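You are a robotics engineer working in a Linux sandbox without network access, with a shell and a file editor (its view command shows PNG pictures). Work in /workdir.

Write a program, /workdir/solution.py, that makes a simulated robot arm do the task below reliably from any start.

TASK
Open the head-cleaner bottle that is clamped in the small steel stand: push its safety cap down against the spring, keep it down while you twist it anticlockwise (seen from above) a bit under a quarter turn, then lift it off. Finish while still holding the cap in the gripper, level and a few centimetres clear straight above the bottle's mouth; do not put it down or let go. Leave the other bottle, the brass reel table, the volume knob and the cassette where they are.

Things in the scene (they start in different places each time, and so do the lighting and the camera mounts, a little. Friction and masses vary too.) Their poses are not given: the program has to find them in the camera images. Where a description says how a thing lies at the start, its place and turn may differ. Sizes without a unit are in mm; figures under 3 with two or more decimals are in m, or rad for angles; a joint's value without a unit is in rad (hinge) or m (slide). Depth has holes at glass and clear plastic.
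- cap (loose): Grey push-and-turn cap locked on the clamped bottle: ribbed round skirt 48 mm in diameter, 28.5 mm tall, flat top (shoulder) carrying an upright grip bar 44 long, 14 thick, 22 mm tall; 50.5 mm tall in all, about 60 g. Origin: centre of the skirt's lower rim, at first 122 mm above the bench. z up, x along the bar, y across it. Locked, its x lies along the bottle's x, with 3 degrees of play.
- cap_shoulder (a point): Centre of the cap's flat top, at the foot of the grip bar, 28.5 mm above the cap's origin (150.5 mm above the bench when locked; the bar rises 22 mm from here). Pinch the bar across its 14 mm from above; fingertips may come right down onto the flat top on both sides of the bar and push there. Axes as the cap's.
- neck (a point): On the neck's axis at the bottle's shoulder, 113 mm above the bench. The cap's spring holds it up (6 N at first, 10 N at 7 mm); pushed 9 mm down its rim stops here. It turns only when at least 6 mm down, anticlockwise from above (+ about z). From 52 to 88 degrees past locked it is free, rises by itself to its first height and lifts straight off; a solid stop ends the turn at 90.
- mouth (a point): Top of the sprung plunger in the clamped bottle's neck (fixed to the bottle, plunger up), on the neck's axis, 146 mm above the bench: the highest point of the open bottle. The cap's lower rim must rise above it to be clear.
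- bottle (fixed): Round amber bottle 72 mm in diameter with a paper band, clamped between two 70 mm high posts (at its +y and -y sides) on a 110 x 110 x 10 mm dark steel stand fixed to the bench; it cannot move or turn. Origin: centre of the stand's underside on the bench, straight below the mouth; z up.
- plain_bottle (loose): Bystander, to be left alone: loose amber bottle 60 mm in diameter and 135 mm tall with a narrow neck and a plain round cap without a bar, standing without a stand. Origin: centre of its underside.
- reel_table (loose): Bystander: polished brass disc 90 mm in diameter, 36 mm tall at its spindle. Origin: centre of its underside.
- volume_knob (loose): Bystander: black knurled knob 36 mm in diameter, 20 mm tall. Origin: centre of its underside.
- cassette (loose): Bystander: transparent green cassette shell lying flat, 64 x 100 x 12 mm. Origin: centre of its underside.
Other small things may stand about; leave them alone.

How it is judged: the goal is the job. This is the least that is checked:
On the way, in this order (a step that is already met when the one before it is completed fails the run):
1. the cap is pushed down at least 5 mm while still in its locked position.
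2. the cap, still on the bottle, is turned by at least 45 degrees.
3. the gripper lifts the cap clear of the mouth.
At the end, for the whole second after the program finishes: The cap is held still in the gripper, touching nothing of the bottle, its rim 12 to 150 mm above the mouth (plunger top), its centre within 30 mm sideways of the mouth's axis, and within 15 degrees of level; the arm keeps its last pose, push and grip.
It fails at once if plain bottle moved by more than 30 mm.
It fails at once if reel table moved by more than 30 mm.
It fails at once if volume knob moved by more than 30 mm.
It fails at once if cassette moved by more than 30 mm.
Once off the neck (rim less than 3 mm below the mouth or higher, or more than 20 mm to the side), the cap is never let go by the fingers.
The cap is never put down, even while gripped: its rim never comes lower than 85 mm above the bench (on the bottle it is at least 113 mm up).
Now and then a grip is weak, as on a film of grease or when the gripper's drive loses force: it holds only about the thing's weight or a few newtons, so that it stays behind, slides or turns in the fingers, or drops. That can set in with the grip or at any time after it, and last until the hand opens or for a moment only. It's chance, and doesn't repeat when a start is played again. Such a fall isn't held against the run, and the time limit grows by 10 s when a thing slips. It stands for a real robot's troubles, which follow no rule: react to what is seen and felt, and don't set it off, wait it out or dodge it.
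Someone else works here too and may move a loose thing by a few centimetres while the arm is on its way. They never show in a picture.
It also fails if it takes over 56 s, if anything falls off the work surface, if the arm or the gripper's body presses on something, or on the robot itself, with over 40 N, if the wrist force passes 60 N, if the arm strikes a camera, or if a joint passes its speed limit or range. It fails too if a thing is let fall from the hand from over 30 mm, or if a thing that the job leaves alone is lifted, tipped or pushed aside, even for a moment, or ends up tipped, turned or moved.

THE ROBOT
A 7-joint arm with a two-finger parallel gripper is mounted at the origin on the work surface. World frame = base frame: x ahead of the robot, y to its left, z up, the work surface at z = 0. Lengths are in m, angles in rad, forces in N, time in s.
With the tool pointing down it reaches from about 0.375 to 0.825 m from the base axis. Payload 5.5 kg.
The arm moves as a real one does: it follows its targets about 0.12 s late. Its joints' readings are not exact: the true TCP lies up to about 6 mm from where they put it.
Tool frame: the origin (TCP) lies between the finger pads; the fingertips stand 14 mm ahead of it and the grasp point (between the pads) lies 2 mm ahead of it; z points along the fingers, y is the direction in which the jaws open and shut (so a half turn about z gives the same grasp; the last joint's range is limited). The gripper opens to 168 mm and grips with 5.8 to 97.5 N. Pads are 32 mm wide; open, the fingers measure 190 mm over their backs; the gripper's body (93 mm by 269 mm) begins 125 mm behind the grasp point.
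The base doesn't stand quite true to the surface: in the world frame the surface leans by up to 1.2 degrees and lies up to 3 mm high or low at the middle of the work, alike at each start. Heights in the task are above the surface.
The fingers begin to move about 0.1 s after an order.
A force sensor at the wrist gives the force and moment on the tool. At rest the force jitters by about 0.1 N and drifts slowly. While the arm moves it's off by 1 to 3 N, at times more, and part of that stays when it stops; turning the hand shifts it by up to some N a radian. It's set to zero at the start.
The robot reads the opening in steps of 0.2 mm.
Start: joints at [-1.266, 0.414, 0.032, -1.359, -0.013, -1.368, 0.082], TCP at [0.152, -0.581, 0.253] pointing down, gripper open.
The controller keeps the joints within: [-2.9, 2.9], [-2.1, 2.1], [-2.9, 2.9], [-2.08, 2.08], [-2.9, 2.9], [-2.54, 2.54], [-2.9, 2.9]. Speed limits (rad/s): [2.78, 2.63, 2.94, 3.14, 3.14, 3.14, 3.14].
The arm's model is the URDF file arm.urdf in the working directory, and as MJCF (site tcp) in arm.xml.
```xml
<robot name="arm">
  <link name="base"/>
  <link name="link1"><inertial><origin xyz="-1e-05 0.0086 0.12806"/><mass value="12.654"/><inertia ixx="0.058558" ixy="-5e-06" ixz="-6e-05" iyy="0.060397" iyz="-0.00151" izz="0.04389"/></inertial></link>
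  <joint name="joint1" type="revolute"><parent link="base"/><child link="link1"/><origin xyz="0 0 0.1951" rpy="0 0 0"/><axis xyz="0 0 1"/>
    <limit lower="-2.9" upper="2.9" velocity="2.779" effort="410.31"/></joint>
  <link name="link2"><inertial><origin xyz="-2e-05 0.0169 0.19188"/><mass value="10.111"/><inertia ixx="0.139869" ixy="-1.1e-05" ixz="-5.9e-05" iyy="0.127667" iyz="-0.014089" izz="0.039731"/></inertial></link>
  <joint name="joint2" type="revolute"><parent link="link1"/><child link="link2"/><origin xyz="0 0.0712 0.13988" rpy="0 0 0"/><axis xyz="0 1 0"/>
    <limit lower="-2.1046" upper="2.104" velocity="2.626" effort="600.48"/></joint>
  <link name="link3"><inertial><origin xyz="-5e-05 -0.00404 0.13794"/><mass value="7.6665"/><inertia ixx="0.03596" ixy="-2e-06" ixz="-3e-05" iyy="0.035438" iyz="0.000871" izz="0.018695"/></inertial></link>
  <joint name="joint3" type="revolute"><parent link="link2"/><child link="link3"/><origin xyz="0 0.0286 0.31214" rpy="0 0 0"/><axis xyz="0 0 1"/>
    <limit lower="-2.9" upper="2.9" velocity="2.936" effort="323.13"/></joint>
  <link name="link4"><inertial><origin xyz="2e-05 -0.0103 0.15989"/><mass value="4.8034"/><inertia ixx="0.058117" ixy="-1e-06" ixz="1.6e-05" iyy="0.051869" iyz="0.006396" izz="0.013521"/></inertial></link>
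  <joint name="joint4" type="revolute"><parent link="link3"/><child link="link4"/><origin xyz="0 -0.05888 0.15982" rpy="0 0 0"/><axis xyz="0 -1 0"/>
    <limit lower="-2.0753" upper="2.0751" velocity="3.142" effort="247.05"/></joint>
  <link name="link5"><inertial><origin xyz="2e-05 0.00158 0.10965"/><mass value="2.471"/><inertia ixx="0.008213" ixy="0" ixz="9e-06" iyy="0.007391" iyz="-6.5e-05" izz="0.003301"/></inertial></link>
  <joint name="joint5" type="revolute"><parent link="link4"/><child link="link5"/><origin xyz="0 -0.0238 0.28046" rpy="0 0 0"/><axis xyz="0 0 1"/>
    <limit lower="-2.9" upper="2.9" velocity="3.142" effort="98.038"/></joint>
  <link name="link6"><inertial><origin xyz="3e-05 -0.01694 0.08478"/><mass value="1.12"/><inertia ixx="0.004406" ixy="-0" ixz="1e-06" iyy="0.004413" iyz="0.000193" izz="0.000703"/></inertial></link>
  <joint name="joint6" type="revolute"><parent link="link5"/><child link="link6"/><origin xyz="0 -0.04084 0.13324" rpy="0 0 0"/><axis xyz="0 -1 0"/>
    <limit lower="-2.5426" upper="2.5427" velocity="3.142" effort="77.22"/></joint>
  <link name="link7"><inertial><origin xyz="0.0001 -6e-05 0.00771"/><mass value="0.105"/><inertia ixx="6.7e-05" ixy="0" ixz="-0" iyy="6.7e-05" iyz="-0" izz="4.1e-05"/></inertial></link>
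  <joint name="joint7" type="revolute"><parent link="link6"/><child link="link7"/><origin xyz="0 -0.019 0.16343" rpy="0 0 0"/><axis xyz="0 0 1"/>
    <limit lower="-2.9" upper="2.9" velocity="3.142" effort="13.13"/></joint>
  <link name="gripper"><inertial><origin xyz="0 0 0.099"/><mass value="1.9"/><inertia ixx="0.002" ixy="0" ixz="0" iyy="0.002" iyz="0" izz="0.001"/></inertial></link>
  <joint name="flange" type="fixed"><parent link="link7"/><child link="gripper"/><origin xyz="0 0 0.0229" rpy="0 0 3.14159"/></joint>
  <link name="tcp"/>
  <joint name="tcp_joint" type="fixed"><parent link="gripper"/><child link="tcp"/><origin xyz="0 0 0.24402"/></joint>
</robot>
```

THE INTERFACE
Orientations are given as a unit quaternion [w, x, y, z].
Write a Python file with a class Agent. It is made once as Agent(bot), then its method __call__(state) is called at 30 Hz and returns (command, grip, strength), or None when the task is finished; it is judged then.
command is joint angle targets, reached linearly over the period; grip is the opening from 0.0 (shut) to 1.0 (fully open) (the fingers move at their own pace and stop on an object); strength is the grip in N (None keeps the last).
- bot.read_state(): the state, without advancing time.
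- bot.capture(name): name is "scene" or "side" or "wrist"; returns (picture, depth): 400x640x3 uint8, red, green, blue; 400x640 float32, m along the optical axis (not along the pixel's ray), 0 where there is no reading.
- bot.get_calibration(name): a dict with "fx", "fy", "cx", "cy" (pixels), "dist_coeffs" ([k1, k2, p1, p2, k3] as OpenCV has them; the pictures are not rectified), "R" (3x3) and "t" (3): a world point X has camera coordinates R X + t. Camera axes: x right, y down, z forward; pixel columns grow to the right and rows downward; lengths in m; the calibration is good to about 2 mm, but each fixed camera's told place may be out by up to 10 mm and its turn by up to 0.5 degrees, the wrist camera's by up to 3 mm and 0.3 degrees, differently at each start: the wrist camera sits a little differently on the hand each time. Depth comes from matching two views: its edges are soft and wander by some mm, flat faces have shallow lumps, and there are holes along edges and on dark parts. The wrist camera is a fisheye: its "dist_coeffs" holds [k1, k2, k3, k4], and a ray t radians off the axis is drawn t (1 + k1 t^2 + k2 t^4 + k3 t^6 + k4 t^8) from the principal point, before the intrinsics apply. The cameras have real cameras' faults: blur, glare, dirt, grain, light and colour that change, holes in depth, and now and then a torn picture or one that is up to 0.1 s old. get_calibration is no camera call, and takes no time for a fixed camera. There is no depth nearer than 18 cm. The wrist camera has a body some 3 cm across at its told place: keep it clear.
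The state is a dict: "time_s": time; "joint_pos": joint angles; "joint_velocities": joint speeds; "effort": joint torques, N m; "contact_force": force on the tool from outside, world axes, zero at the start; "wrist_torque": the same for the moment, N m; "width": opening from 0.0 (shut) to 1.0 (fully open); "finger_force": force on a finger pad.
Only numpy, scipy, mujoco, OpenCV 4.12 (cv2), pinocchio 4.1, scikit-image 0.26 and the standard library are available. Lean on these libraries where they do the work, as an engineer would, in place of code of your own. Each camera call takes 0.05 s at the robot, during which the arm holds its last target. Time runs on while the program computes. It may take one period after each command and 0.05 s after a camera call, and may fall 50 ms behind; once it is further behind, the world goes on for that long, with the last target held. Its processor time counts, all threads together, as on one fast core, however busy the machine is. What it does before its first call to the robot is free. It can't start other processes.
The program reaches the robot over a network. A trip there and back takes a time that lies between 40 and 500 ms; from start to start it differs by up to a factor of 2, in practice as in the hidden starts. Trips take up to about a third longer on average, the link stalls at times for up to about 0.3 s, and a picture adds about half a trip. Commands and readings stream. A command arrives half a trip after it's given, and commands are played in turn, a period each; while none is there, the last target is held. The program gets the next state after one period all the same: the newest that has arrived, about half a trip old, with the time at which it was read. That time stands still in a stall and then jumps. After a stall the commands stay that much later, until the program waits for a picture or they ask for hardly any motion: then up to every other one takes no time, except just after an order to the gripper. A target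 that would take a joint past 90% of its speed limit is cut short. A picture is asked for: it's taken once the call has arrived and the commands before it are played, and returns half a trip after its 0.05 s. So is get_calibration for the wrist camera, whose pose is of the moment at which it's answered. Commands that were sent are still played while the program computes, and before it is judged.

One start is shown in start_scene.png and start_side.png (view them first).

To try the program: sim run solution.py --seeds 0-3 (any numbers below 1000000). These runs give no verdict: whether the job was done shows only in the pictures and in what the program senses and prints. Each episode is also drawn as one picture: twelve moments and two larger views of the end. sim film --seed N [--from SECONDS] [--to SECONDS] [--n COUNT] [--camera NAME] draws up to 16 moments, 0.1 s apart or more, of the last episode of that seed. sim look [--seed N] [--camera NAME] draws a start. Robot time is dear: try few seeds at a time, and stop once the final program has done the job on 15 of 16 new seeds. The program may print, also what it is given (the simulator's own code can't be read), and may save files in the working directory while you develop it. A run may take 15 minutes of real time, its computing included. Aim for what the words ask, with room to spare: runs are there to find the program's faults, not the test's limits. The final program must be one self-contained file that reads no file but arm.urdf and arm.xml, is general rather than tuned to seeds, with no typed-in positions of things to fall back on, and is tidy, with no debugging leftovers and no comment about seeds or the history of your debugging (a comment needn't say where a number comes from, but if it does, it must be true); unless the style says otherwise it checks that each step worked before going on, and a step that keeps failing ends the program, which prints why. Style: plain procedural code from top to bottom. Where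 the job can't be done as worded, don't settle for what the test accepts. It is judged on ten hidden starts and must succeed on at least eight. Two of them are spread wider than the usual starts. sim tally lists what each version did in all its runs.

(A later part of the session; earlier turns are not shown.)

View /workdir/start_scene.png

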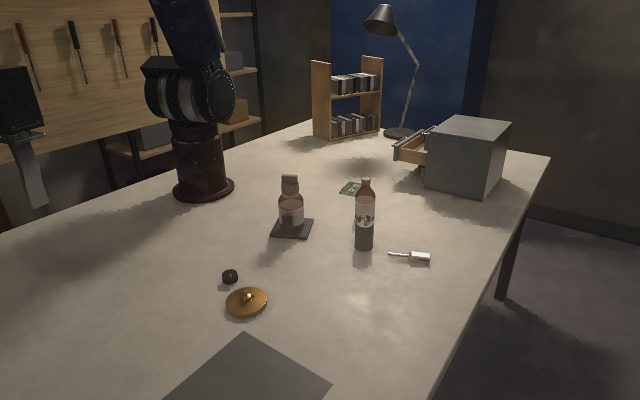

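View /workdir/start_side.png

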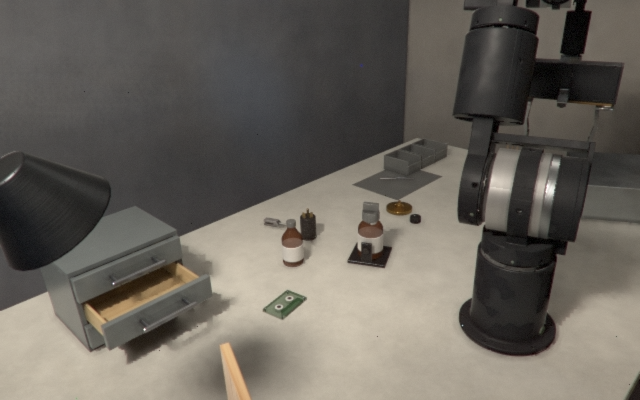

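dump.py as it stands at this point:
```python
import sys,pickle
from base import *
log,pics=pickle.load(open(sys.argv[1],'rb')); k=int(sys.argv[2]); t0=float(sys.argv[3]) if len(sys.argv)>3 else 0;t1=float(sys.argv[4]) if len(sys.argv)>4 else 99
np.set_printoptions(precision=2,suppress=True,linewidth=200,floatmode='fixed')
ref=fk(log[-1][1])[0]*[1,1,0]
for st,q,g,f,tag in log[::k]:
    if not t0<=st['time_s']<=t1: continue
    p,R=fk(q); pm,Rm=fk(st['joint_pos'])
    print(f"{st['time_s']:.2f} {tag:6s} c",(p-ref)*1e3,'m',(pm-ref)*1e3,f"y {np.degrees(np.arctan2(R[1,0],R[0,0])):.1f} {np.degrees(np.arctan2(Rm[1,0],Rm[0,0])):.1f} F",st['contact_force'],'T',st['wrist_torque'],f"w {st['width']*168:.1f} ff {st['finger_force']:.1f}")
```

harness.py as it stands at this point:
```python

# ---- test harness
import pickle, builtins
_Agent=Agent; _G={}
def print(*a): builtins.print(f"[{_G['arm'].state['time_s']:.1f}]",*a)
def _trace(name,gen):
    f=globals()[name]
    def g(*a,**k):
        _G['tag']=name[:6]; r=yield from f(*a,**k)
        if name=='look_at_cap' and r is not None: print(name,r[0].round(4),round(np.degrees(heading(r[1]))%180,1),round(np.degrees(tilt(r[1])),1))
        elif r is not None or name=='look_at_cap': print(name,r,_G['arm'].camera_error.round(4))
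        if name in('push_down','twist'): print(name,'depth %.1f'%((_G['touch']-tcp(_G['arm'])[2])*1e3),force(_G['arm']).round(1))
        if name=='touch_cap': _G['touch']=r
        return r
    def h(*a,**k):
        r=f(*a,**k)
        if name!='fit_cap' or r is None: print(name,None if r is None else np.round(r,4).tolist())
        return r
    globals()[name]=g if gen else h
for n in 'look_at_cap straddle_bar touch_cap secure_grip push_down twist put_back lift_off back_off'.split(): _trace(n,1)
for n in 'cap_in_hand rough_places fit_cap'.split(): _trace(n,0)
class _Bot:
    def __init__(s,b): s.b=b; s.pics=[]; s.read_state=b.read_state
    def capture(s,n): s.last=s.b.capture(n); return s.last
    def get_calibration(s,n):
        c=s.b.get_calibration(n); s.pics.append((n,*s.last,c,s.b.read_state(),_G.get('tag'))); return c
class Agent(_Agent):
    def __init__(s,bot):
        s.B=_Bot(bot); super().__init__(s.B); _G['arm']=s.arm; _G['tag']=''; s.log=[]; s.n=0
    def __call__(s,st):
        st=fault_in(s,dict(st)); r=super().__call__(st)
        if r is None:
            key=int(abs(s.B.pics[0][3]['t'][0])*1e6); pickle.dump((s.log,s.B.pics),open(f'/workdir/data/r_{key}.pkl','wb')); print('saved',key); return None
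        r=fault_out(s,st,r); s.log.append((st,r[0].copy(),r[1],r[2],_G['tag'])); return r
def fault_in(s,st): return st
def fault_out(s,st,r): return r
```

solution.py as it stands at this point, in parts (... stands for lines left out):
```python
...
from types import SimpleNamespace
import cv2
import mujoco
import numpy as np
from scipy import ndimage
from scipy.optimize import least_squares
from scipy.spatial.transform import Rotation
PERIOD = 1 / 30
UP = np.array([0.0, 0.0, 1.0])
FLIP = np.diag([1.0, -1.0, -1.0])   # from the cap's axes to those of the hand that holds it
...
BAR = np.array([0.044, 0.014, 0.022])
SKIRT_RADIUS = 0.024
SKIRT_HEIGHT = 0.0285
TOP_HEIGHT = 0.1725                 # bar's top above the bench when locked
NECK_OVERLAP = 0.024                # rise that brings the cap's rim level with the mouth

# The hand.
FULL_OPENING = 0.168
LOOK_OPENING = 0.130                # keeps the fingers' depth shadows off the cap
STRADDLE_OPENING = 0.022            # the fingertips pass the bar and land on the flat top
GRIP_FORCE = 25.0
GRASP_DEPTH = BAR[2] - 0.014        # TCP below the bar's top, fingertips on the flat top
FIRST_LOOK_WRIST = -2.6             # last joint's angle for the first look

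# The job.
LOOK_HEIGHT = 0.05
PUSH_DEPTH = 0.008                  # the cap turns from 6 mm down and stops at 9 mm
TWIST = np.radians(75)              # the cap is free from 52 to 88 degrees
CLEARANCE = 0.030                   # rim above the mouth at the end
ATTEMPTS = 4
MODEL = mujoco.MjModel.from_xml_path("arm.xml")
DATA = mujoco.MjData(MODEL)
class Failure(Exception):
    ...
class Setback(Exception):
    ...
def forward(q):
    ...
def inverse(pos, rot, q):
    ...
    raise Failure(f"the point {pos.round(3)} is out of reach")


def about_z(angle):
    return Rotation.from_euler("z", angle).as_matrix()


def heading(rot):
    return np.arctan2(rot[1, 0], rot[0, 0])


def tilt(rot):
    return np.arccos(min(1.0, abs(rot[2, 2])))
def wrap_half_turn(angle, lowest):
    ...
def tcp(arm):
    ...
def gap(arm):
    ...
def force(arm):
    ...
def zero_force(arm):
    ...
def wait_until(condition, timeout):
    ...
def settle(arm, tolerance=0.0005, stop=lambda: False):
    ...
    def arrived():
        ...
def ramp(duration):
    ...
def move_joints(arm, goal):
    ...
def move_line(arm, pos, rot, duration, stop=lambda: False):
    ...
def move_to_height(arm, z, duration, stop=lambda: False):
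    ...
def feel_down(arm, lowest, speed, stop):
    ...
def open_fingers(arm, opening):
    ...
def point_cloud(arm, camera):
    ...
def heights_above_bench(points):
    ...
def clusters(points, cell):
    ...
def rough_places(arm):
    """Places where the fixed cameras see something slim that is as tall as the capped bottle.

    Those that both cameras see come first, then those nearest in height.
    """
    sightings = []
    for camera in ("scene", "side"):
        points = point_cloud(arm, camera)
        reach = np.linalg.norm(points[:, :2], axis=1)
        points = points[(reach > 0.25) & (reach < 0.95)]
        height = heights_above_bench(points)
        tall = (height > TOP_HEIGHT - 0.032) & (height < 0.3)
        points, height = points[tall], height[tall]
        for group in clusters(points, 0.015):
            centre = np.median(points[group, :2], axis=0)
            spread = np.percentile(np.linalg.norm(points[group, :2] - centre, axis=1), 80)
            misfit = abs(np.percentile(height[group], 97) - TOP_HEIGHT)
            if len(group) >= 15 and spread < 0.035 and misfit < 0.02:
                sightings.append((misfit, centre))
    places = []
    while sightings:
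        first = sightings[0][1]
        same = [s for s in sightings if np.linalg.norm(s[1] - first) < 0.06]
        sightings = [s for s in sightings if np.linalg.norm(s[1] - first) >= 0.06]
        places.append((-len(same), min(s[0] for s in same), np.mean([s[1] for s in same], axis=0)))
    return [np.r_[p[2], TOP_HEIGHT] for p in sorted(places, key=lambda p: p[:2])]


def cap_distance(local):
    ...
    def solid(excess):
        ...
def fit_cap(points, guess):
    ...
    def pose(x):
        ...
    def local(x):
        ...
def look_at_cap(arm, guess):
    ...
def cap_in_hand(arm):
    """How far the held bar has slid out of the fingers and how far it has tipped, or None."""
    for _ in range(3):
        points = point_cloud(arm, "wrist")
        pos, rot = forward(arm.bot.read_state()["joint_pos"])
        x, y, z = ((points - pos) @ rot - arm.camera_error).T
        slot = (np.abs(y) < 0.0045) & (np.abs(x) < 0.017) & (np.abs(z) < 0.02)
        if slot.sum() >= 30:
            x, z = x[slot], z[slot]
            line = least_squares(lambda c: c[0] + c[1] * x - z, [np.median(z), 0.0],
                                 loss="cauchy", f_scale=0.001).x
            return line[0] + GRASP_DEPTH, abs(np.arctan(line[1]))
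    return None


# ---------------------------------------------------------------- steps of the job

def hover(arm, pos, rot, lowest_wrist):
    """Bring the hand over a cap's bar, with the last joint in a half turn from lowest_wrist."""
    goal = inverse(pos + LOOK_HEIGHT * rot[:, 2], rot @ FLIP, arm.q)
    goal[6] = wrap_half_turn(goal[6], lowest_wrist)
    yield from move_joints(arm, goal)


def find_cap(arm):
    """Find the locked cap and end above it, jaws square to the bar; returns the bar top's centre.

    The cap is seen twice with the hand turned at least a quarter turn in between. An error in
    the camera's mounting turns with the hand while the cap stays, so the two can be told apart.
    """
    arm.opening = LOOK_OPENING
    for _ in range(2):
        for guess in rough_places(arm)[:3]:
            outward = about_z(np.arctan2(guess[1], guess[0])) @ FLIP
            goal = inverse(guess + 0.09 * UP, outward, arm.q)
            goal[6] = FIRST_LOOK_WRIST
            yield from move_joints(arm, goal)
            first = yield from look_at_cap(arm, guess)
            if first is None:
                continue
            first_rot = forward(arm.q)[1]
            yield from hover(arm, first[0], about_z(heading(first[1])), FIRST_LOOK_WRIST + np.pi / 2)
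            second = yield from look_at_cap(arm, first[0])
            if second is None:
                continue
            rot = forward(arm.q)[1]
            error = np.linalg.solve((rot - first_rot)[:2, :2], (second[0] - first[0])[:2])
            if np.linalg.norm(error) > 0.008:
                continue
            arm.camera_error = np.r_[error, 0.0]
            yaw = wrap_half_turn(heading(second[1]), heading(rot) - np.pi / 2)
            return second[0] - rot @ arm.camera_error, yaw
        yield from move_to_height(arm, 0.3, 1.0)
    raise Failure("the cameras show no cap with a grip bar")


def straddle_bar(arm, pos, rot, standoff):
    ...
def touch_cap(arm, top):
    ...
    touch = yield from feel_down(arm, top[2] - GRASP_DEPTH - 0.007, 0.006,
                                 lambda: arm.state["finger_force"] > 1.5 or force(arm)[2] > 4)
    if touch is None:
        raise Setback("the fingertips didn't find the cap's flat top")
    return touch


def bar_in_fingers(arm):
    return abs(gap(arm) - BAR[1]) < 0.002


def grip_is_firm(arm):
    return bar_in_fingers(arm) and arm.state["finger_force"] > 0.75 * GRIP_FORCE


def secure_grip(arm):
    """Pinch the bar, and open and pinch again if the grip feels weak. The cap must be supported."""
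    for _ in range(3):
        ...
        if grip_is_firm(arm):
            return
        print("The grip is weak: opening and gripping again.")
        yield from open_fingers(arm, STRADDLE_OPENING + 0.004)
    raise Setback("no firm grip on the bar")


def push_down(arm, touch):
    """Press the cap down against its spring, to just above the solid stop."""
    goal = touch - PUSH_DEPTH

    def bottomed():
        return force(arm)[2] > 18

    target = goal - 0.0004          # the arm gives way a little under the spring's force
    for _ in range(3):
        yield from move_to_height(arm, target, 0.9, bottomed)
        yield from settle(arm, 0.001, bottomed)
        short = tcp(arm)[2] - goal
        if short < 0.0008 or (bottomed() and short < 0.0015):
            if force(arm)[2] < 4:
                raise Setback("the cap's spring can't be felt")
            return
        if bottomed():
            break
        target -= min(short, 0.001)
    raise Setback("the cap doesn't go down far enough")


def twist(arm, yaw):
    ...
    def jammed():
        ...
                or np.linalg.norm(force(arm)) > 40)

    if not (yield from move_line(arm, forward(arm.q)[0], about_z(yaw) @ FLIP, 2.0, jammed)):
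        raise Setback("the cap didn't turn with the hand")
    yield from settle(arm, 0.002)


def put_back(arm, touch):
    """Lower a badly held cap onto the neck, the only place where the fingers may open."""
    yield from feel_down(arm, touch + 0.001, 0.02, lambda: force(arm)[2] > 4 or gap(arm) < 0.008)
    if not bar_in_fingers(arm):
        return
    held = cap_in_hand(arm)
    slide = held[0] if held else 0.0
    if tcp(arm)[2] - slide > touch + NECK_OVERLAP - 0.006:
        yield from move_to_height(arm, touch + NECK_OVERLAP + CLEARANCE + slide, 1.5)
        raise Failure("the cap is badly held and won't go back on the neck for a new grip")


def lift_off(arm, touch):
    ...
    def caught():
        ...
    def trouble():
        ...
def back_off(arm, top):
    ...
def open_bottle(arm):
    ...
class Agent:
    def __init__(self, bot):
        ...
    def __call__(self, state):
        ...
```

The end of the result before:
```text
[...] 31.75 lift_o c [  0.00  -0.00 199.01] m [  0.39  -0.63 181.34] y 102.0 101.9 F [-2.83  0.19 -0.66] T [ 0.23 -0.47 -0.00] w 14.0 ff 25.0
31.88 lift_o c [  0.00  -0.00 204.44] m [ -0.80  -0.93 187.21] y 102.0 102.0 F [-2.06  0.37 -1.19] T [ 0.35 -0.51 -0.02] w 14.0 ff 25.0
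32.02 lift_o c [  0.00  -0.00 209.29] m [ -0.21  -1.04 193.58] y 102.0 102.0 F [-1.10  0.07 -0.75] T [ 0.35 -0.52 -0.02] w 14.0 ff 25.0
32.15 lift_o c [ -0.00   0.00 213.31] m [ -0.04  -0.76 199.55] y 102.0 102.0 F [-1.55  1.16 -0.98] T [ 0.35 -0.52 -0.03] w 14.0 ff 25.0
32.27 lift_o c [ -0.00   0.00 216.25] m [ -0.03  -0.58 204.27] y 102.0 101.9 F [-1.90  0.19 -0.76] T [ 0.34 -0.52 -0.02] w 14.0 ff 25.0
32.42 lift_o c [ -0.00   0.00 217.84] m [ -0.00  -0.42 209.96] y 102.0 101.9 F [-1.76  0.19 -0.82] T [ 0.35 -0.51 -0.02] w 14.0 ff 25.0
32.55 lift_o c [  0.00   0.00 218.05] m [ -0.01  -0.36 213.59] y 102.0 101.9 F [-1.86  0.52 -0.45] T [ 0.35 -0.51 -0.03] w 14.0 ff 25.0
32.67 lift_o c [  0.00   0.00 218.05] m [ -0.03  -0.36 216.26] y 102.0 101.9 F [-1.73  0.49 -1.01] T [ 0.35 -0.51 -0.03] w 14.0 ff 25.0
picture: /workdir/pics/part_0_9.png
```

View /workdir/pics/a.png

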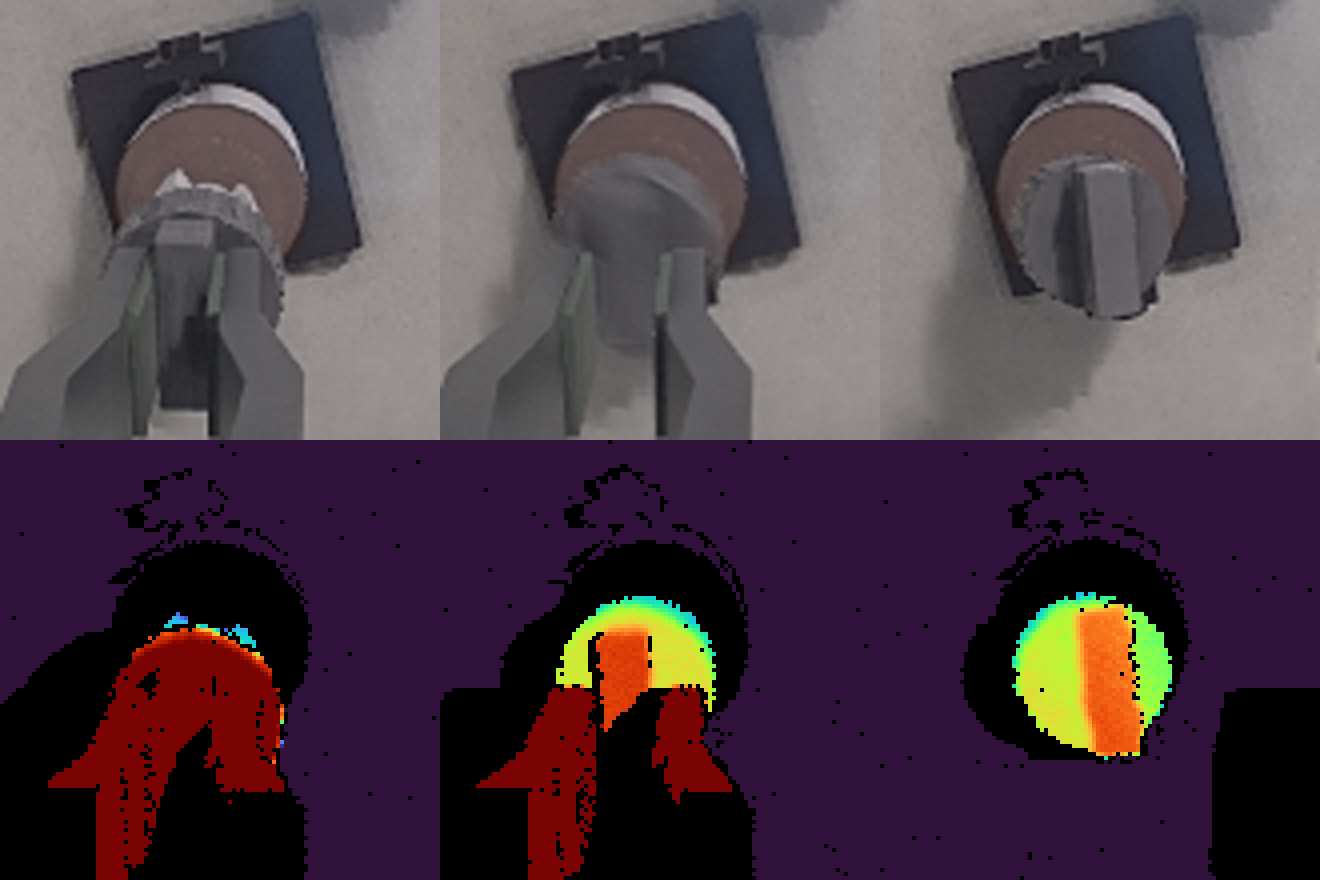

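```bash
cd /workdir; python3 - <<'E'
s=open('solution.py').read()
a=s.index("def put_back"); b=s.index("class Agent")
s=s[:a]+'''def put_back(arm, top):
    """Lower a badly held cap onto the neck, the only place where the fingers may open."""
    def landed():
        return force(arm)[2] > 4 or fingers_empty(arm)

    def slide():
        held = cap_in_hand(arm)
        return held[0] if held else 0.0

    seated_z = top[2] - GRASP_DEPTH
    zero_force(arm)
    over_mouth = seated_z + NECK_OVERLAP + 0.005 + slide()
    if tcp(arm)[2] > over_mouth:
        yield from move_to_height(arm, over_mouth, 0.8, landed)
    yield from feel_down(arm, seated_z + 0.001, 0.02, landed)
    if fingers_empty(arm) or tcp(arm)[2] - slide() < seated_z + NECK_OVERLAP - 0.006:
        return
    yield from move_to_height(arm, over_mouth + CLEARANCE, 1.5)
    if not fingers_empty(arm):
        raise Failure("the cap is badly held and won't go back on the neck for a new grip")


def lift_off(arm, top):
    """Lift the freed cap until it hangs still, level and clear straight above the mouth.

    Returns the height of its rim above the mouth.
    """
    def caught():
        return force(arm)[2] < -12

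    def trouble():
        return caught() or not grip_is_firm(arm)

    seated_z = top[2] - GRASP_DEPTH
    level = about_z(heading(forward(arm.q)[1])) @ FLIP
    if tcp(arm)[2] < seated_z:
        yield from move_to_height(arm, seated_z + 0.003, 0.9, trouble)
    slide = 0.0
    for _ in range(4):
        goal = np.r_[top[:2], seated_z + NECK_OVERLAP + CLEARANCE + slide]
        duration = np.clip(np.linalg.norm(goal - tcp(arm)) / 0.028, 0.5, 2.0)
        yield from move_line(arm, goal, level, duration, trouble)
        yield from settle(arm, 0.001, caught)
        if caught():
            raise Setback("the cap is still caught on the neck")
        held = None if fingers_empty(arm) else cap_at_rest_in_hand(arm)
        yield
        if fingers_empty(arm):
            raise Setback("the cap slipped out of the fingers")
        if held is None or not grip_is_firm(arm):
            break
        slide, tipped = held
        if slide > 0.012 or tipped > np.radians(10):
            break
        pos, rot = forward(arm.state["joint_pos"])
        clearance = pos[2] - seated_z - NECK_OVERLAP - slide
        centred = np.linalg.norm(pos[:2] - top[:2]) < 0.003 and tilt(rot) < np.radians(2)
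        if centred and clearance > CLEARANCE - 0.004:
            return clearance
    yield from put_back(arm, top)
    raise Setback("the cap wasn't held firmly")


def take_cap_off(arm, pos, rot, top, locked_yaw):
    """One attempt on the cap as it is now at pos, rot; returns the clearance reached.

    top is the centre of the bar's top when locked. A touch on the locked cap corrects its height.
    """
    turned = wrap_half_turn(heading(rot) - locked_yaw, -np.pi / 4)
    seated = pos[2] < top[2] + 0.004 and tilt(rot) < np.radians(5)
    if seated and abs(turned) < np.radians(8):
        yield from straddle_bar(arm, pos, rot, 0.005)
        top[2] = (yield from touch_cap(arm, pos)) + GRASP_DEPTH
        arm.camera_error[2] += top[2] - pos[2]
    else:
        yield from straddle_bar(arm, pos, rot, 0.001)
    yield from secure_grip(arm)
    if seated and abs(turned - TWIST) > np.radians(8):
        yield from push_down(arm, top)
        yield from secure_grip(arm)
        yield from twist(arm, locked_yaw + TWIST)
        yield from secure_grip(arm)
    return (yield from lift_off(arm, top))


def find_cap_again(arm, top, lowest_wrist):
    """Let go, rise, see how the cap now sits on the neck and line up over it; returns its pose."""
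    yield from open_fingers(arm, STRADDLE_OPENING + 0.010)
    arm.opening = LOOK_OPENING if tcp(arm)[2] > top[2] + 0.02 else arm.opening
    yield from move_to_height(arm, max(top[2] + LOOK_HEIGHT, tcp(arm)[2]), 1.0)
    yield from open_fingers(arm, LOOK_OPENING)
    yield from settle(arm)
    cap = yield from look_at_cap(arm, top)
    if cap is None:
        raise Failure("the cap is no longer to be seen on the bottle")
    pos, rot = cap
    if tilt(rot) < np.radians(5):
        rot = about_z(heading(rot))
    yield from hover(arm, pos, rot, lowest_wrist)
    return pos, forward(arm.q)[1] @ FLIP


def open_bottle(arm):
    top, locked_yaw = yield from find_cap(arm)
    lowest_wrist = np.clip(arm.q[6] - 2.2, -2.8, -0.35)   # spans the cap's whole turn
    pos, rot = top.copy(), about_z(locked_yaw)
    for attempt in range(ATTEMPTS):
        if attempt > 0:
            pos, rot = yield from find_cap_again(arm, top, lowest_wrist)
        try:
            clearance = yield from take_cap_off(arm, pos, rot, top, locked_yaw)
        except Setback as setback:
            print(f"Setback: {setback}.")
        else:
            print(f"Done: the cap is held {clearance * 1000:.0f} mm above the mouth.")
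            return
    raise Failure(f"the cap is not off after {ATTEMPTS} attempts")


'''+s[b:]
s=s.replace("    arm.opening = LOOK_OPENING if tcp(arm)[2] > top[2] + 0.02 else arm.opening\n","")
s=s.replace("def push_down(arm, touch):","def push_down(arm, top):").replace("goal = touch - PUSH_DEPTH","goal = top[2] - GRASP_DEPTH - PUSH_DEPTH")
s=s.replace('''def bar_in_fingers(arm):
    return abs(gap(arm) - BAR[1]) < 0.002


def grip_is_firm(arm):
    return bar_in_fingers(arm) and arm''','''def fingers_empty(arm):
    return gap(arm) < BAR[1] - 0.004


def grip_is_firm(arm):
    return abs(gap(arm) - BAR[1]) < 0.002 and arm''')
s=s.replace('''# ---------------------------------------------------------------- steps of the job
''','''def cap_at_rest_in_hand(arm):
    """Like cap_in_hand, but None unless two pictures in a row agree."""
    before = cap_in_hand(arm)
    for _ in range(2):
        after = cap_in_hand(arm) if before else None
        if after and abs(after[0] - before[0]) < 0.0007:
            return after
        before = after
    return None


# ---------------------------------------------------------------- steps of the job
''')
s=s.replace("(reach < 0.95)]","(reach < 0.95)]").replace('''            if len(group) >= 15 and spread < 0.035 and misfit < 0.02:
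''','''            in_reach = 0.34 < np.linalg.norm(centre) < 0.85
            if len(group) >= 15 and spread < 0.035 and misfit < 0.02 and in_reach:
''').replace('''            outward = about_z(np.arctan2(guess[1], guess[0])) @ FLIP
            goal = inverse(guess + 0.09 * UP, outward, arm.q)
''','''            outward = about_z(np.arctan2(guess[1], guess[0]))
            viewpoint = outward @ [min(np.linalg.norm(guess[:2]), 0.79), 0, guess[2] + 0.09]
            goal = inverse(viewpoint, outward @ FLIP, arm.q)
''').replace("move_to_height(arm, 0.3, 1.0)","move_to_height(arm, 0.35, 1.0)")
open('solution.py','w').write(s)
h=open('harness.py').read().replace("back_off","find_cap_again").replace("elif r is not None or","elif name=='find_cap_again': pass\n        elif r is not None or")
open('harness.py','w').write(h)
E
cat > f_drop.py <<'E'
def fault_out(s,st,r):
    z=forward(r[0])[0][2]
    if _G['tag']!='lift_o': s.n=0
    elif (s.n or z>_G['touch']+0.0535) and s.n<8 and _G.get('drops',0)<2:
        s.n+=1
        if s.n==8: _G['drops']=_G.get('drops',0)+1; print('DROP')
        return r[0],0.016/0.168,r[2]
    return r
E
cat solution.py harness.py f_drop.py > dev.py; sim run dev.py --seeds 14-17
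```

```text
seed 14: ran (42.77 s, 0.21 s of it while the program computed)
  peaks (forces smoothed over 0.04 s; joint_speed as a share of its limit): {'wrist_N': 10.53, 'joint_speed': 0.7}
  printed:
    [0.0] rough_places [[0.6595, -0.062, 0.1725]]
    [3.3] look_at_cap [ 0.6557 -0.0705  0.173 ] 24.6 1.0
    [6.0] look_at_cap [ 0.6539 -0.0708  0.1728] 22.6 0.8
    [10.4] touch_cap 0.16499940148405318 [-0.001   0.0003  0.    ]
    [12.9] push_down depth 7.5 [-1.1 -2.7 10.2]
    [15.2] twist depth 7.6 [-0.7  0.2 10.4]
    [18.2] DROP
    [18.3] cap_in_hand [0.0161, 0.8337]
    [18.3] cap_in_hand [0.0923, 1.4158]
    [18.3] cap_in_hand [0.1485, 1.4741]
    [20.8] Setback: the cap slipped out of the fingers.
    [23.3] look_at_cap [ 0.6445 -0.0936  0.1694] 106.7 32.3
    [29.5] cap_in_hand [0.005, 0.0375]
    [29.5] cap_in_hand [0.005, 0.0335]
    [32.7] DROP
    [33.1] cap_in_hand [0.0211, 0.9506]
    [33.1] cap_in_hand [0.0846, 1.4027]
    [33.1] cap_in_hand [0.0051, 0.1489]
    [35.0] Setback: the cap slipped out of the fingers.
    [37.4] fit_cap None
    [39.0] fit_cap None
    [40.7] fit_cap None
    [40.7] look_at_cap None [-0.001   0.0003  0.0002]
    [40.7] Stopped: the cap is no longer to be seen on the bottle.
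    [40.7] saved 476168
seed 15: ran (48.21 s, 0.12 s of it while the program computed)
  peaks (forces smoothed over 0.04 s; joint_speed as a share of its limit): {'wrist_N': 10.51, 'joint_speed': 0.7}
  printed:
    [0.0] rough_places [[0.5022, 0.2041, 0.1725]]
    [3.9] look_at_cap [0.5038 0.1961 0.1697] 149.0 0.9
    [7.9] look_at_cap [0.5045 0.2029 0.1701] 147.7 0.8
    [12.6] touch_cap 0.16184328945306836 [-0.0007 -0.0035  0.    ]
    [14.2] push_down depth 7.6 [-0.6 -3.   9.7]
    [16.5] twist depth 7.9 [-1.9  2.9  9.5]
    [19.5] DROP
    [19.7] cap_in_hand [-0.0915, 1.4091]
    [19.7] cap_in_hand [-0.0129, 0.7071]
    [19.7] cap_in_hand [-0.0171, 0.8338]
    [22.4] Setback: the cap slipped out of the fingers.
    [24.9] look_at_cap [0.4972 0.175  0.1702] 32.5 28.5
    [32.8] DROP
    [33.0] cap_in_hand [-0.0372, 1.2239]
    [33.0] cap_in_hand [-0.0813, 1.3968]
    [33.0] cap_in_hand [0.0482, 1.26]
    [35.1] Setback: the cap slipped out of the fingers.
    [37.6] look_at_cap [0.5025 0.2    0.1699] 38.6 0.6
    [45.2] cap_in_hand [0.0009, 0.0133]
    [45.2] cap_in_hand [0.0007, 0.0178]
    [46.6] lift_off 0.02931572682320749 [-0.0007 -0.0035 -0.0002]
    [46.6] Done: the cap is held 29 mm above the mouth.
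    [46.6] saved 479993
seed 16: ran (23.63 s, 0.17 s of it while the program computed)
  peaks (forces smoothed over 0.04 s; joint_speed as a share of its limit): {'wrist_N': 10.03, 'joint_speed': 0.71}
  printed:
    [0.0] rough_places [[0.6155, -0.1339, 0.1725]]
    [3.2] look_at_cap [ 0.6056 -0.1399  0.1748] 170.1 0.2
    [5.8] look_at_cap [ 0.6035 -0.1381  0.1745] 169.3 0.8
    [10.6] touch_cap 0.16518291414928427 [-0.0014 -0.0004  0.    ]
    [12.0] push_down depth 7.6 [-1.7 -1.5 10.3]
    [14.3] twist depth 7.7 [-0.6  1.4 10.1]
    [17.3] DROP
    [17.3] cap_in_hand None
    [18.6] cap_in_hand [0.0238, 0.945]
    [19.5] Setback: the cap wasn't held firmly.
    [21.8] look_at_cap [ 0.6289 -0.1272  0.1691] 65.0 34.4
    [21.8] Stopped: the point [ 0.654 -0.115  0.21 ] is out of reach.
    [21.8] saved 480180
seed 17: ran (35.3 s, 0.17 s of it while the program computed)
  peaks (forces smoothed over 0.04 s; joint_speed as a share of its limit): {'wrist_N': 10.22, 'joint_speed': 0.7}
  printed:
    [0.0] rough_places [[0.5416, 0.2186, 0.1725]]
    [3.7] look_at_cap [0.5411 0.2137 0.1711] 168.4 0.6
    [7.2] look_at_cap [0.5446 0.2143 0.1711] 170.5 1.2
    [11.4] touch_cap 0.1620718996214054 [ 0.0017 -0.0005  0.    ]
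    [12.9] push_down depth 7.6 [ 0.3 -3.1 10. ]
    [15.2] twist depth 7.8 [ 0.3 -0.7  9.7]
    [18.2] DROP
    [18.3] cap_in_hand [-0.0265, 1.0825]
    [18.3] cap_in_hand [-0.0112, 0.675]
    [18.3] cap_in_hand [-0.0109, 0.8073]
    [20.2] Setback: the cap slipped out of the fingers.
    [22.6] look_at_cap [0.5431 0.2143 0.1701] 59.8 0.4
    [28.9] DROP
    [29.0] cap_in_hand [-0.1016, 1.4323]
    [29.0] cap_in_hand [-0.1088, 1.4352]
    [29.0] cap_in_hand [-0.0453, 1.2909]
    [31.0] Setback: the cap slipped out of the fingers.
    [33.4] look_at_cap [0.5181 0.1984 0.166 ] 75.4 37.3
    [33.4] Stopped: the point [0.492 0.183 0.206] is out of reach.
    [33.4] saved 447820
seed 14 drawn, picture: /workdir/pics/film_20_14.png
seed 15 drawn, picture: /workdir/pics/film_20_15.png
seed 16 drawn, picture: /workdir/pics/film_20_16.png
seed 17 drawn, picture: /workdir/pics/film_20_17.png
4 run
```

View /workdir/pics/film_20_14.png

View /workdir/pics/film_20_17.png

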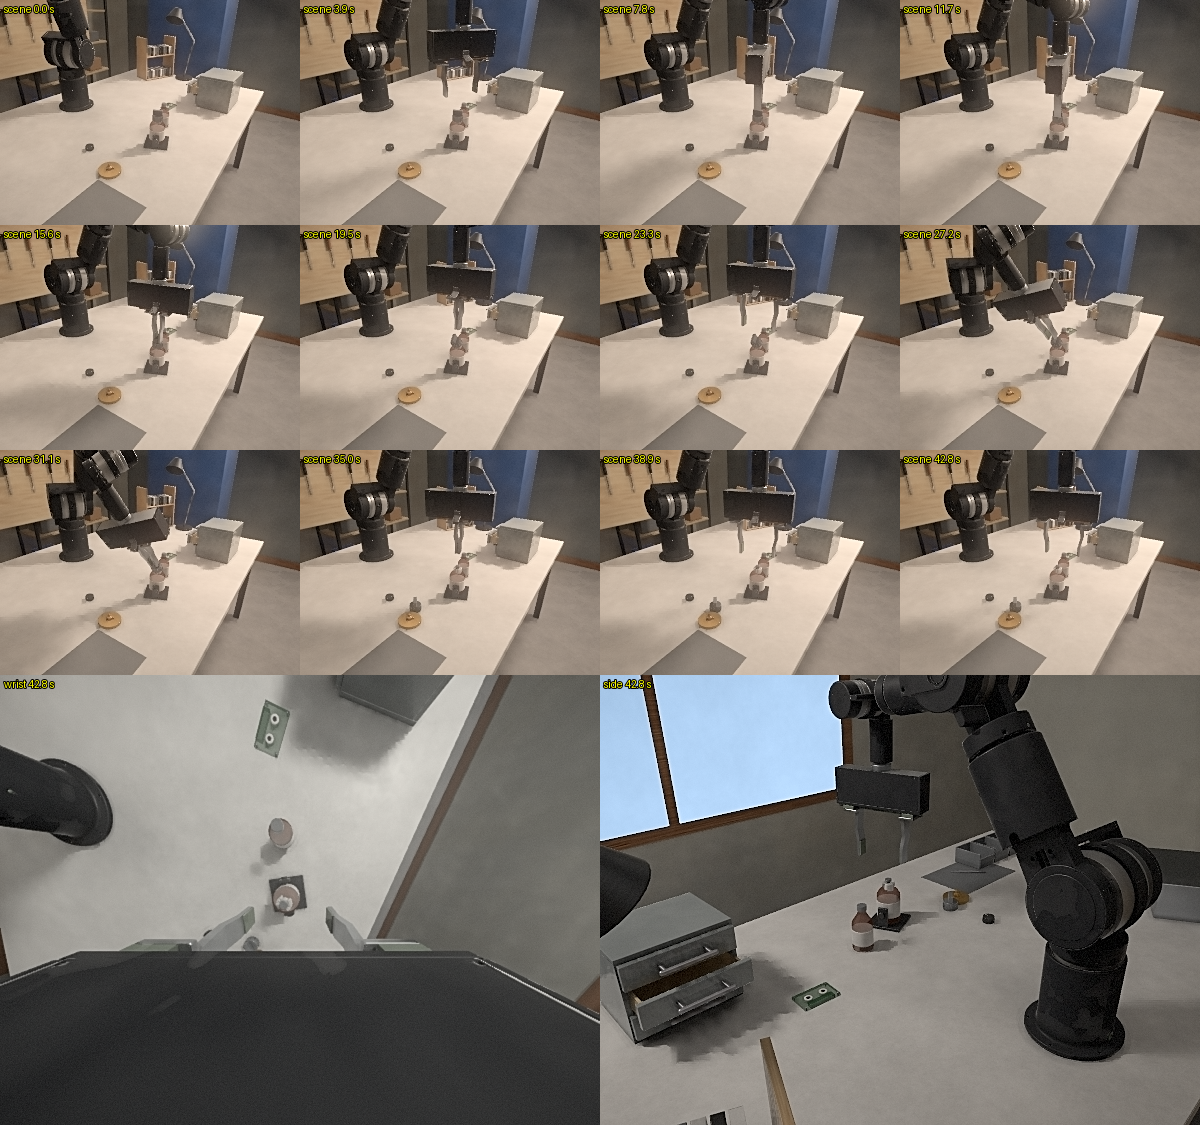

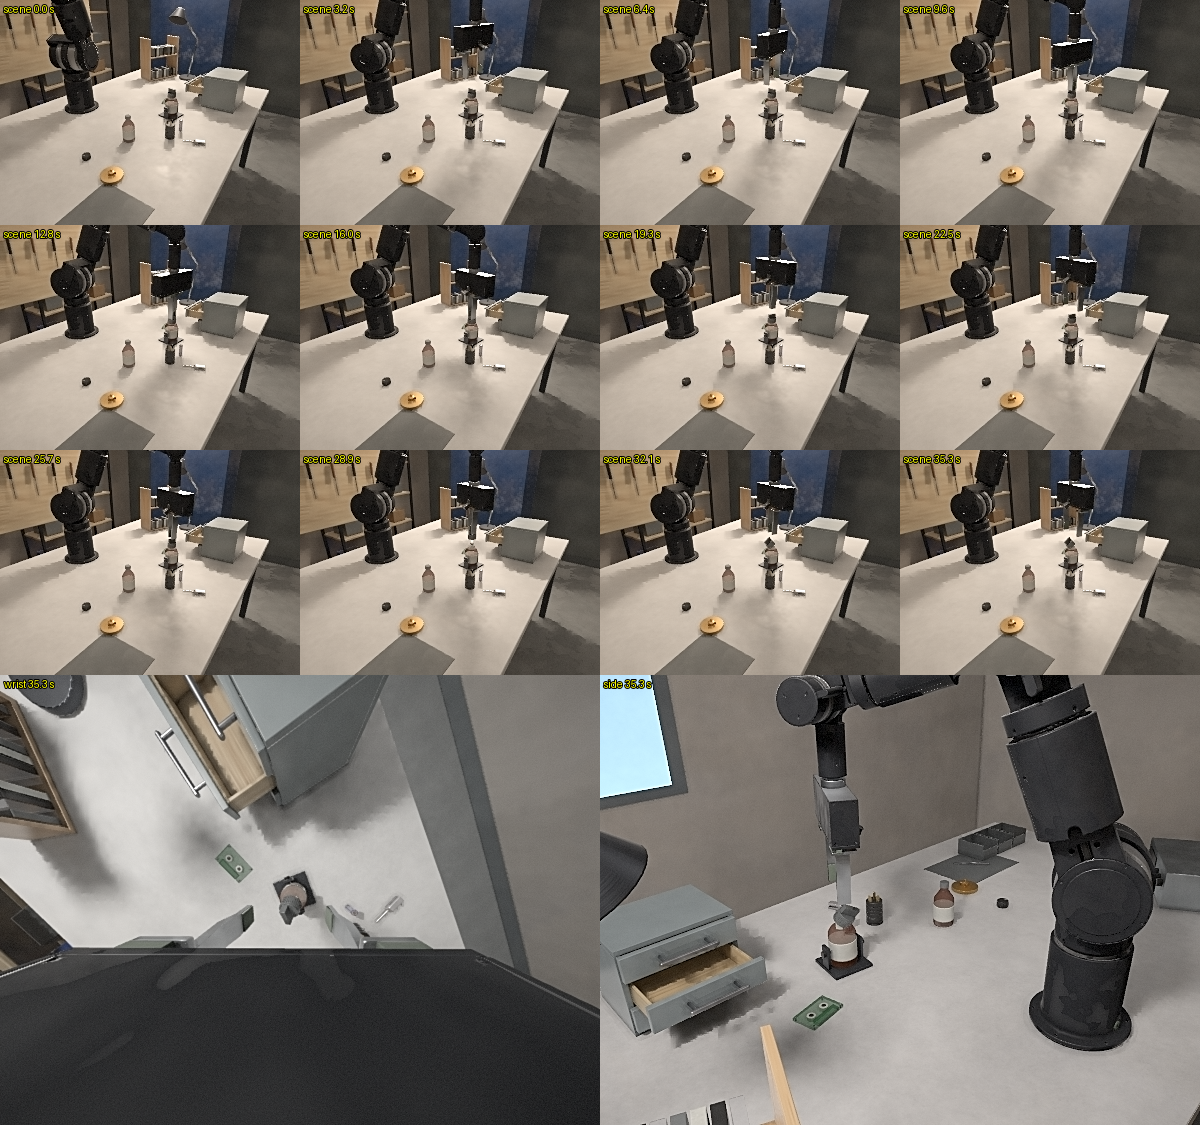

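```bash
cd /workdir; python3 dump.py data/r_476168.pkl 3 27.8 29.6 | cut -c1-190; python3 - <<'E'
s=open('solution.py').read()
def rep(a,b):
    global s
    assert a in s,a
    s=s.replace(a,b)
rep("STRADDLE_OPENING = 0.022","STRADDLE_OPENING = 0.024")
rep('''def heading(rot):''','''def about_y(angle):
    return Rotation.from_euler("y", angle).as_matrix()


def heading(rot):''')
rep('''            line = least_squares(lambda c: c[0] + c[1] * x - z, [np.median(z), 0.0],
                                 loss="cauchy", f_scale=0.001).x
            return line[0] + GRASP_DEPTH, abs(np.arctan(line[1]))
''','''            line = least_squares(lambda c: c[0] + c[1] * x - z, [np.median(z), 0.0],
                                 loss="cauchy", f_scale=0.001)
            depth, slope = line.x
            on_line = np.abs(line.fun) < 0.002
            if on_line.mean() > 0.6 and np.ptp(x[on_line]) > 0.010 and abs(slope) < 0.6:
                return depth + GRASP_DEPTH, np.arctan(slope)
''')
rep('''    """How far the held bar has slid out of the fingers and how far it has tipped, or None."""''',
'''    """How far the bar has slid out of the fingers and tipped about the jaw axis, or None."""''')
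rep('''def hover(arm, pos, rot, lowest_wrist):
    """Bring the hand over a cap's bar, with the last joint in a half turn from lowest_wrist."""
    goal = inverse(pos + LOOK_HEIGHT * rot[:, 2], rot @ FLIP, arm.q)
''','''def hover(arm, pos, yaw, lowest_wrist):
    """Bring the hand over a cap's bar, with the last joint in a half turn from lowest_wrist."""
    goal = inverse(pos + LOOK_HEIGHT * UP, about_z(yaw) @ FLIP, arm.q)
''')
rep("hover(arm, first[0], about_z(heading(first[1])), FIRST","hover(arm, first[0], heading(first[1]), FIRST")
rep('''    slide = 0.0
    for _ in range(4):
        goal = np.r_[top[:2], seated_z + NECK_OVERLAP + CLEARANCE + slide]
        duration = np.clip(np.linalg.norm(goal - tcp(arm)) / 0.028, 0.5, 2.0)
        yield from move_line(arm, goal, level, duration, trouble)
''','''    slide, tipped = 0.0, 0.0
    for _ in range(4):
        goal = np.r_[top[:2], seated_z + NECK_OVERLAP + CLEARANCE + slide]
        duration = np.clip(np.linalg.norm(goal - tcp(arm)) / 0.028, 1.0, 2.0)
        yield from move_line(arm, goal, level @ about_y(tipped), duration, trouble)
''')
rep("        if slide > 0.012 or tipped > np.radians(10):\n","        if slide > 0.015:\n")
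rep('''        centred = np.linalg.norm(pos[:2] - top[:2]) < 0.003 and tilt(rot) < np.radians(2)
        if centred and clearance > CLEARANCE - 0.004:
''','''        centred = np.linalg.norm(pos[:2] - top[:2]) < 0.003
        is_level = tilt(rot @ about_y(-tipped)) < np.radians(5)
        if centred and is_level and clearance > CLEARANCE - 0.004:
''')
rep('''def find_cap_again(''','''def lean_with_cap(arm, pos, axis):
    """Lean the hand as near to a tilted cap's axis as the arm can reach.

    Returns the cap pose to aim for, raised so that the fingertips stay off the slanting flat top.
    """
    upright = forward(arm.q)[1] @ FLIP
    lean = Rotation.align_vectors([axis], [UP])[0].as_rotvec()
    for share in np.linspace(1, 0, 11):
        rot = Rotation.from_rotvec(share * lean).as_matrix() @ upright
        raised = SKIRT_RADIUS * np.sin((1 - share) * np.linalg.norm(lean))
        aim = pos - GRASP_DEPTH * axis + (GRASP_DEPTH + raised) * rot[:, 2]
        try:
            for height in (LOOK_HEIGHT, -GRASP_DEPTH - 0.005):
                inverse(aim + height * rot[:, 2], rot @ FLIP, arm.q)
        except Failure:
            continue
        yield from move_line(arm, aim + LOOK_HEIGHT * rot[:, 2], rot @ FLIP, 1.5)
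        return aim, rot
    raise Failure("the tilted cap is out of reach")


def find_cap_again(''')
rep('''    if tilt(rot) < np.radians(5):
        rot = about_z(heading(rot))
    yield from hover(arm, pos, rot, lowest_wrist)
    return pos, forward(arm.q)[1] @ FLIP
''','''    untilt = Rotation.align_vectors([UP], [rot[:, 2]])[0].as_matrix()
    yield from hover(arm, pos, heading(untilt @ rot), lowest_wrist)
    if tilt(rot) > np.radians(5):
        return (yield from lean_with_cap(arm, pos, rot[:, 2]))
    return pos, forward(arm.q)[1] @ FLIP
''')
rep("seated = pos[2] < top[2] + 0.004 and tilt(rot) < np.radians(5)","seated = pos[2] < top[2] + 0.004 and tilt(rot) < np.radians(1)")
open('solution.py','w').write(s)
E
sed -i 's/s.n<8 and _G.get(.drops.,0)<2/s.n<8 and _G.get("drops",0)<2/' f_drop.py
cat solution.py harness.py f_drop.py > dev.py; sim run dev.py --seeds 15-18
```

```text
27.87 stradd c [-27.76 -25.77 163.48] m [-28.34 -26.73 165.52] y 106.7 106.7 F [-0.12  0.63 -0.71] T [-1.00  0.48 -0.01] w 22.1 ff 0.0
27.96 secure c [-27.76 -25.77 163.48] m [-27.99 -26.02 164.24] y 106.7 106.7 F [ 0.16  0.93 -0.13] T [-1.01  0.47 -0.01] w 22.1 ff 0.0
28.07 secure c [-27.76 -25.77 163.48] m [-27.81 -25.62 163.51] y 106.7 106.7 F [ 0.28  0.29 -0.18] T [-1.00  0.48 -0.01] w 22.1 ff 0.0
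28.17 secure c [-27.76 -25.77 163.48] m [-27.70 -25.62 163.48] y 106.7 106.7 F [0.17 0.36 0.04] T [-1.01  0.48 -0.01] w 22.1 ff 0.0
28.23 secure c [-27.76 -25.77 163.48] m [-27.74 -25.62 163.46] y 106.7 106.7 F [0.20 0.19 0.21] T [-1.01  0.47 -0.02] w 22.1 ff 0.0
28.37 secure c [-27.76 -25.77 163.48] m [-27.71 -25.63 163.49] y 106.7 106.7 F [-0.81  0.32  0.39] T [-0.96  0.62  0.08] w 14.7 ff 0.2
28.47 lift_o c [-27.76 -25.77 163.63] m [-27.88 -25.56 163.40] y 106.7 106.7 F [-2.07  0.23  1.39] T [-0.88  0.96  0.29] w 14.0 ff 24.9
28.54 lift_o c [-27.76 -25.77 164.05] m [-27.88 -25.60 163.35] y 106.7 106.7 F [-2.14  0.22  0.90] T [-0.87  0.97  0.29] w 14.0 ff 24.9
28.67 lift_o c [-27.76 -25.77 164.65] m [-27.87 -25.54 163.37] y 106.7 106.7 F [-1.82  0.23  1.21] T [-0.87  0.97  0.29] w 14.0 ff 24.9
28.77 lift_o c [-27.76 -25.77 165.36] m [-27.82 -25.54 163.41] y 106.7 106.7 F [-2.01  0.34  1.37] T [-0.88  0.96  0.29] w 14.0 ff 24.9
28.87 lift_o c [-27.76 -25.77 166.11] m [-27.86 -25.55 163.39] y 106.7 106.7 F [-1.97  0.33  1.32] T [-0.87  0.97  0.30] w 14.0 ff 24.9
28.95 lift_o c [-27.76 -25.77 166.83] m [-27.83 -25.56 163.39] y 106.7 106.7 F [-1.99  0.00  1.14] T [-0.87  0.97  0.30] w 14.0 ff 24.9
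29.07 lift_o c [-27.76 -25.77 167.04] m [-27.86 -25.60 163.39] y 106.7 106.7 F [-1.98  0.02 -0.18] T [-1.10  1.01  0.26] w 14.2 ff 4.7
29.15 lift_o c [-27.76 -25.77 167.04] m [-27.84 -25.58 163.37] y 106.7 106.6 F [-1.66  0.05  0.18] T [-1.08  0.93  0.23] w 14.2 ff 4.0
29.25 lift_o c [-27.76 -25.77 167.04] m [-28.05 -25.43 163.43] y 106.7 106.5 F [-1.19 -0.08  0.09] T [-1.18  0.82  0.14] w 14.2 ff 3.9
29.37 lift_o c [-27.76 -25.77 167.04] m [-28.51 -24.94 164.29] y 106.7 106.5 F [-1.67  0.83 -1.33] T [-1.15  0.89  0.20] w 14.0 ff 3.9
29.47 lift_o c [-27.76 -25.77 167.04] m [-27.98 -25.12 165.66] y 106.7 106.6 F [-1.21 -0.29 -0.16] T [-1.14  0.89  0.18] w 14.4 ff 3.9
seed 15: ran (53.25 s, 0.1 s of it while the program computed)
  peaks (forces smoothed over 0.04 s; joint_speed as a share of its limit): {'wrist_N': 10.78, 'joint_speed': 0.71}
  printed:
    [0.0] rough_places [[0.5008, 0.2037, 0.1725]]
    [3.9] look_at_cap [0.5032 0.1965 0.1697] 149.4 0.6
    [7.9] look_at_cap [0.5046 0.2025 0.1699] 148.4 0.7
    [12.4] touch_cap 0.16183521495463074 [-0.0002 -0.0032  0.    ]
    [14.1] push_down depth 7.5 [-0.5 -2.8  9.2]
    [16.4] twist depth 7.8 [-0.9  0.6  9.3]
    [19.4] DROP
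    [19.5] cap_in_hand None
    [21.6] Setback: the cap slipped out of the fingers.
    [24.1] look_at_cap [0.5027 0.2009 0.17  ] 53.7 0.8
    [30.5] push_down depth 7.6 [-0.2 -0.7 10.3]
    [30.5] The grip is weak: opening and gripping again.
    [33.6] twist depth 7.8 [ 0.6  0.  10.4]
    [36.6] DROP
    [36.7] cap_in_hand None
    [38.8] Setback: the cap slipped out of the fingers.
    [41.3] look_at_cap [0.5072 0.2029 0.1704] 33.7 6.8
    [50.3] cap_in_hand [0.0006, -0.0358]
    [50.3] cap_in_hand [0.0001, 0.0027]
    [51.7] lift_off 0.02988550777168504 [-0.0002 -0.0032 -0.0001]
    [51.7] Done: the cap is held 30 mm above the mouth.
    [51.7] saved 479993
seed 16: ran (44.58 s, 0.1 s of it while the program computed)
  peaks (forces smoothed over 0.04 s; joint_speed as a share of its limit): {'wrist_N': 13.51, 'joint_speed': 0.71}
  printed:
    [0.0] rough_places [[0.6161, -0.1351, 0.1725]]
    [3.2] look_at_cap [ 0.6053 -0.1399  0.1748] 170.9 0.7
    [6.0] look_at_cap [ 0.6045 -0.1384  0.1747] 169.9 1.2
    [10.9] touch_cap 0.16516559895277327 [-0.0007 -0.0006  0.    ]
    [12.4] push_down depth 7.6 [-1.7 -2.2  9.3]
    [14.7] twist depth 7.8 [-1.6  9.8  9.7]
    [17.7] DROP
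    [17.7] cap_in_hand None
    [19.1] cap_in_hand None
    [20.4] Setback: the cap wasn't held firmly.
    [22.6] look_at_cap [ 0.6153 -0.1562  0.1743] 64.0 22.9
    [30.7] cap_in_hand None
    [30.7] DROP
    [32.0] cap_in_hand None
    [33.7] Setback: the cap wasn't held firmly.
    [36.0] look_at_cap [ 0.6051 -0.1391  0.1732] 64.9 0.7
    [42.2] cap_in_hand [0.0013, 0.0129]
    [42.2] cap_in_hand [0.0014, -0.0024]
    [43.1] lift_off 0.02856955403436012 [-0.0007 -0.0006 -0.0015]
    [43.1] Done: the cap is held 29 mm above the mouth.
    [43.1] saved 480180
seed 17: ran (49.42 s, 0.1 s of it while the program computed)
  peaks (forces smoothed over 0.04 s; joint_speed as a share of its limit): {'wrist_N': 10.5, 'joint_speed': 0.7}
  printed:
    [0.0] rough_places [[0.5425, 0.2181, 0.1725]]
    [3.6] look_at_cap [0.5405 0.2136 0.171 ] 171.4 0.3
    [7.1] look_at_cap [0.5446 0.2144 0.1712] 170.2 1.3
    [11.3] touch_cap 0.16201575891308828 [ 0.002  -0.0006  0.    ]
    [12.8] push_down depth 7.6 [ 0.2 -2.6 10. ]
    [15.0] twist depth 7.8 [ 0.1 -0.8 10.1]
    [18.0] DROP
    [18.1] cap_in_hand None
    [19.5] cap_in_hand None
    [21.0] Setback: the cap wasn't held firmly.
    [23.3] look_at_cap [0.5481 0.2086 0.1708] 60.7 9.3
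    [31.1] DROP
    [31.3] cap_in_hand None
    [32.9] Setback: the cap slipped out of the fingers.
    [35.3] look_at_cap [0.5429 0.2143 0.17  ] 52.4 0.9
    [41.8] push_down depth 7.4 [-1.7 -0.3 10.3]
    [43.8] twist depth 7.6 [-0.1  0.4 10.3]
    [46.9] cap_in_hand [0.0006, 0.0171]
    [46.9] cap_in_hand [0.001, -0.0066]
    [48.0] lift_off 0.02891214487642557 [ 0.002  -0.0006 -0.0011]
    [48.0] Done: the cap is held 29 mm above the mouth.
    [48.0] saved 447820
seed 18: ran (51.7 s, 0.07 s of it while the program computed)
  peaks (forces smoothed over 0.04 s; joint_speed as a share of its limit): {'wrist_N': 10.76, 'joint_speed': 0.71}
  printed:
    [0.0] rough_places [[0.5712, -0.0287, 0.1725]]
    [3.5] look_at_cap [ 0.5659 -0.0386  0.1727] 150.1 0.4
    [6.9] look_at_cap [ 0.5633 -0.0374  0.1727] 151.7 0.8
    [12.2] touch_cap 0.16402125975852191 [-0.0014  0.0001  0.    ]
    [13.7] push_down depth 7.6 [-2.3 -2.7  9.8]
    [15.9] twist depth 7.8 [ 0.2 -0.6 10.3]
    [18.9] DROP
    [19.0] cap_in_hand None
    [20.5] Setback: the cap slipped out of the fingers.
    [22.9] look_at_cap [ 0.5655 -0.0374  0.1721] 31.6 0.8
    [29.0] push_down depth 7.5 [-1.6  0.4 10.1]
    [31.1] twist depth 7.7 [-2.1 -0.  11. ]
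    [34.1] DROP
    [34.2] cap_in_hand None
    [35.8] Setback: the cap slipped out of the fingers.
    [38.2] look_at_cap [ 0.5924 -0.0311  0.1671] 53.3 35.4
    [49.2] cap_in_hand [0.0005, 0.0131]
    [49.2] cap_in_hand [0.0005, 0.0162]
    [50.2] lift_off 0.029547598902823418 [-0.0014  0.0001 -0.0007]
    [50.2] Done: the cap is held 30 mm above the mouth.
    [50.2] saved 455033
seed 15 drawn, picture: /workdir/pics/film_24_15.png
seed 16 drawn, picture: /workdir/pics/film_24_16.png
seed 17 drawn, picture: /workdir/pics/film_24_17.png
seed 18 drawn, picture: /workdir/pics/film_24_18.png
4 run
```

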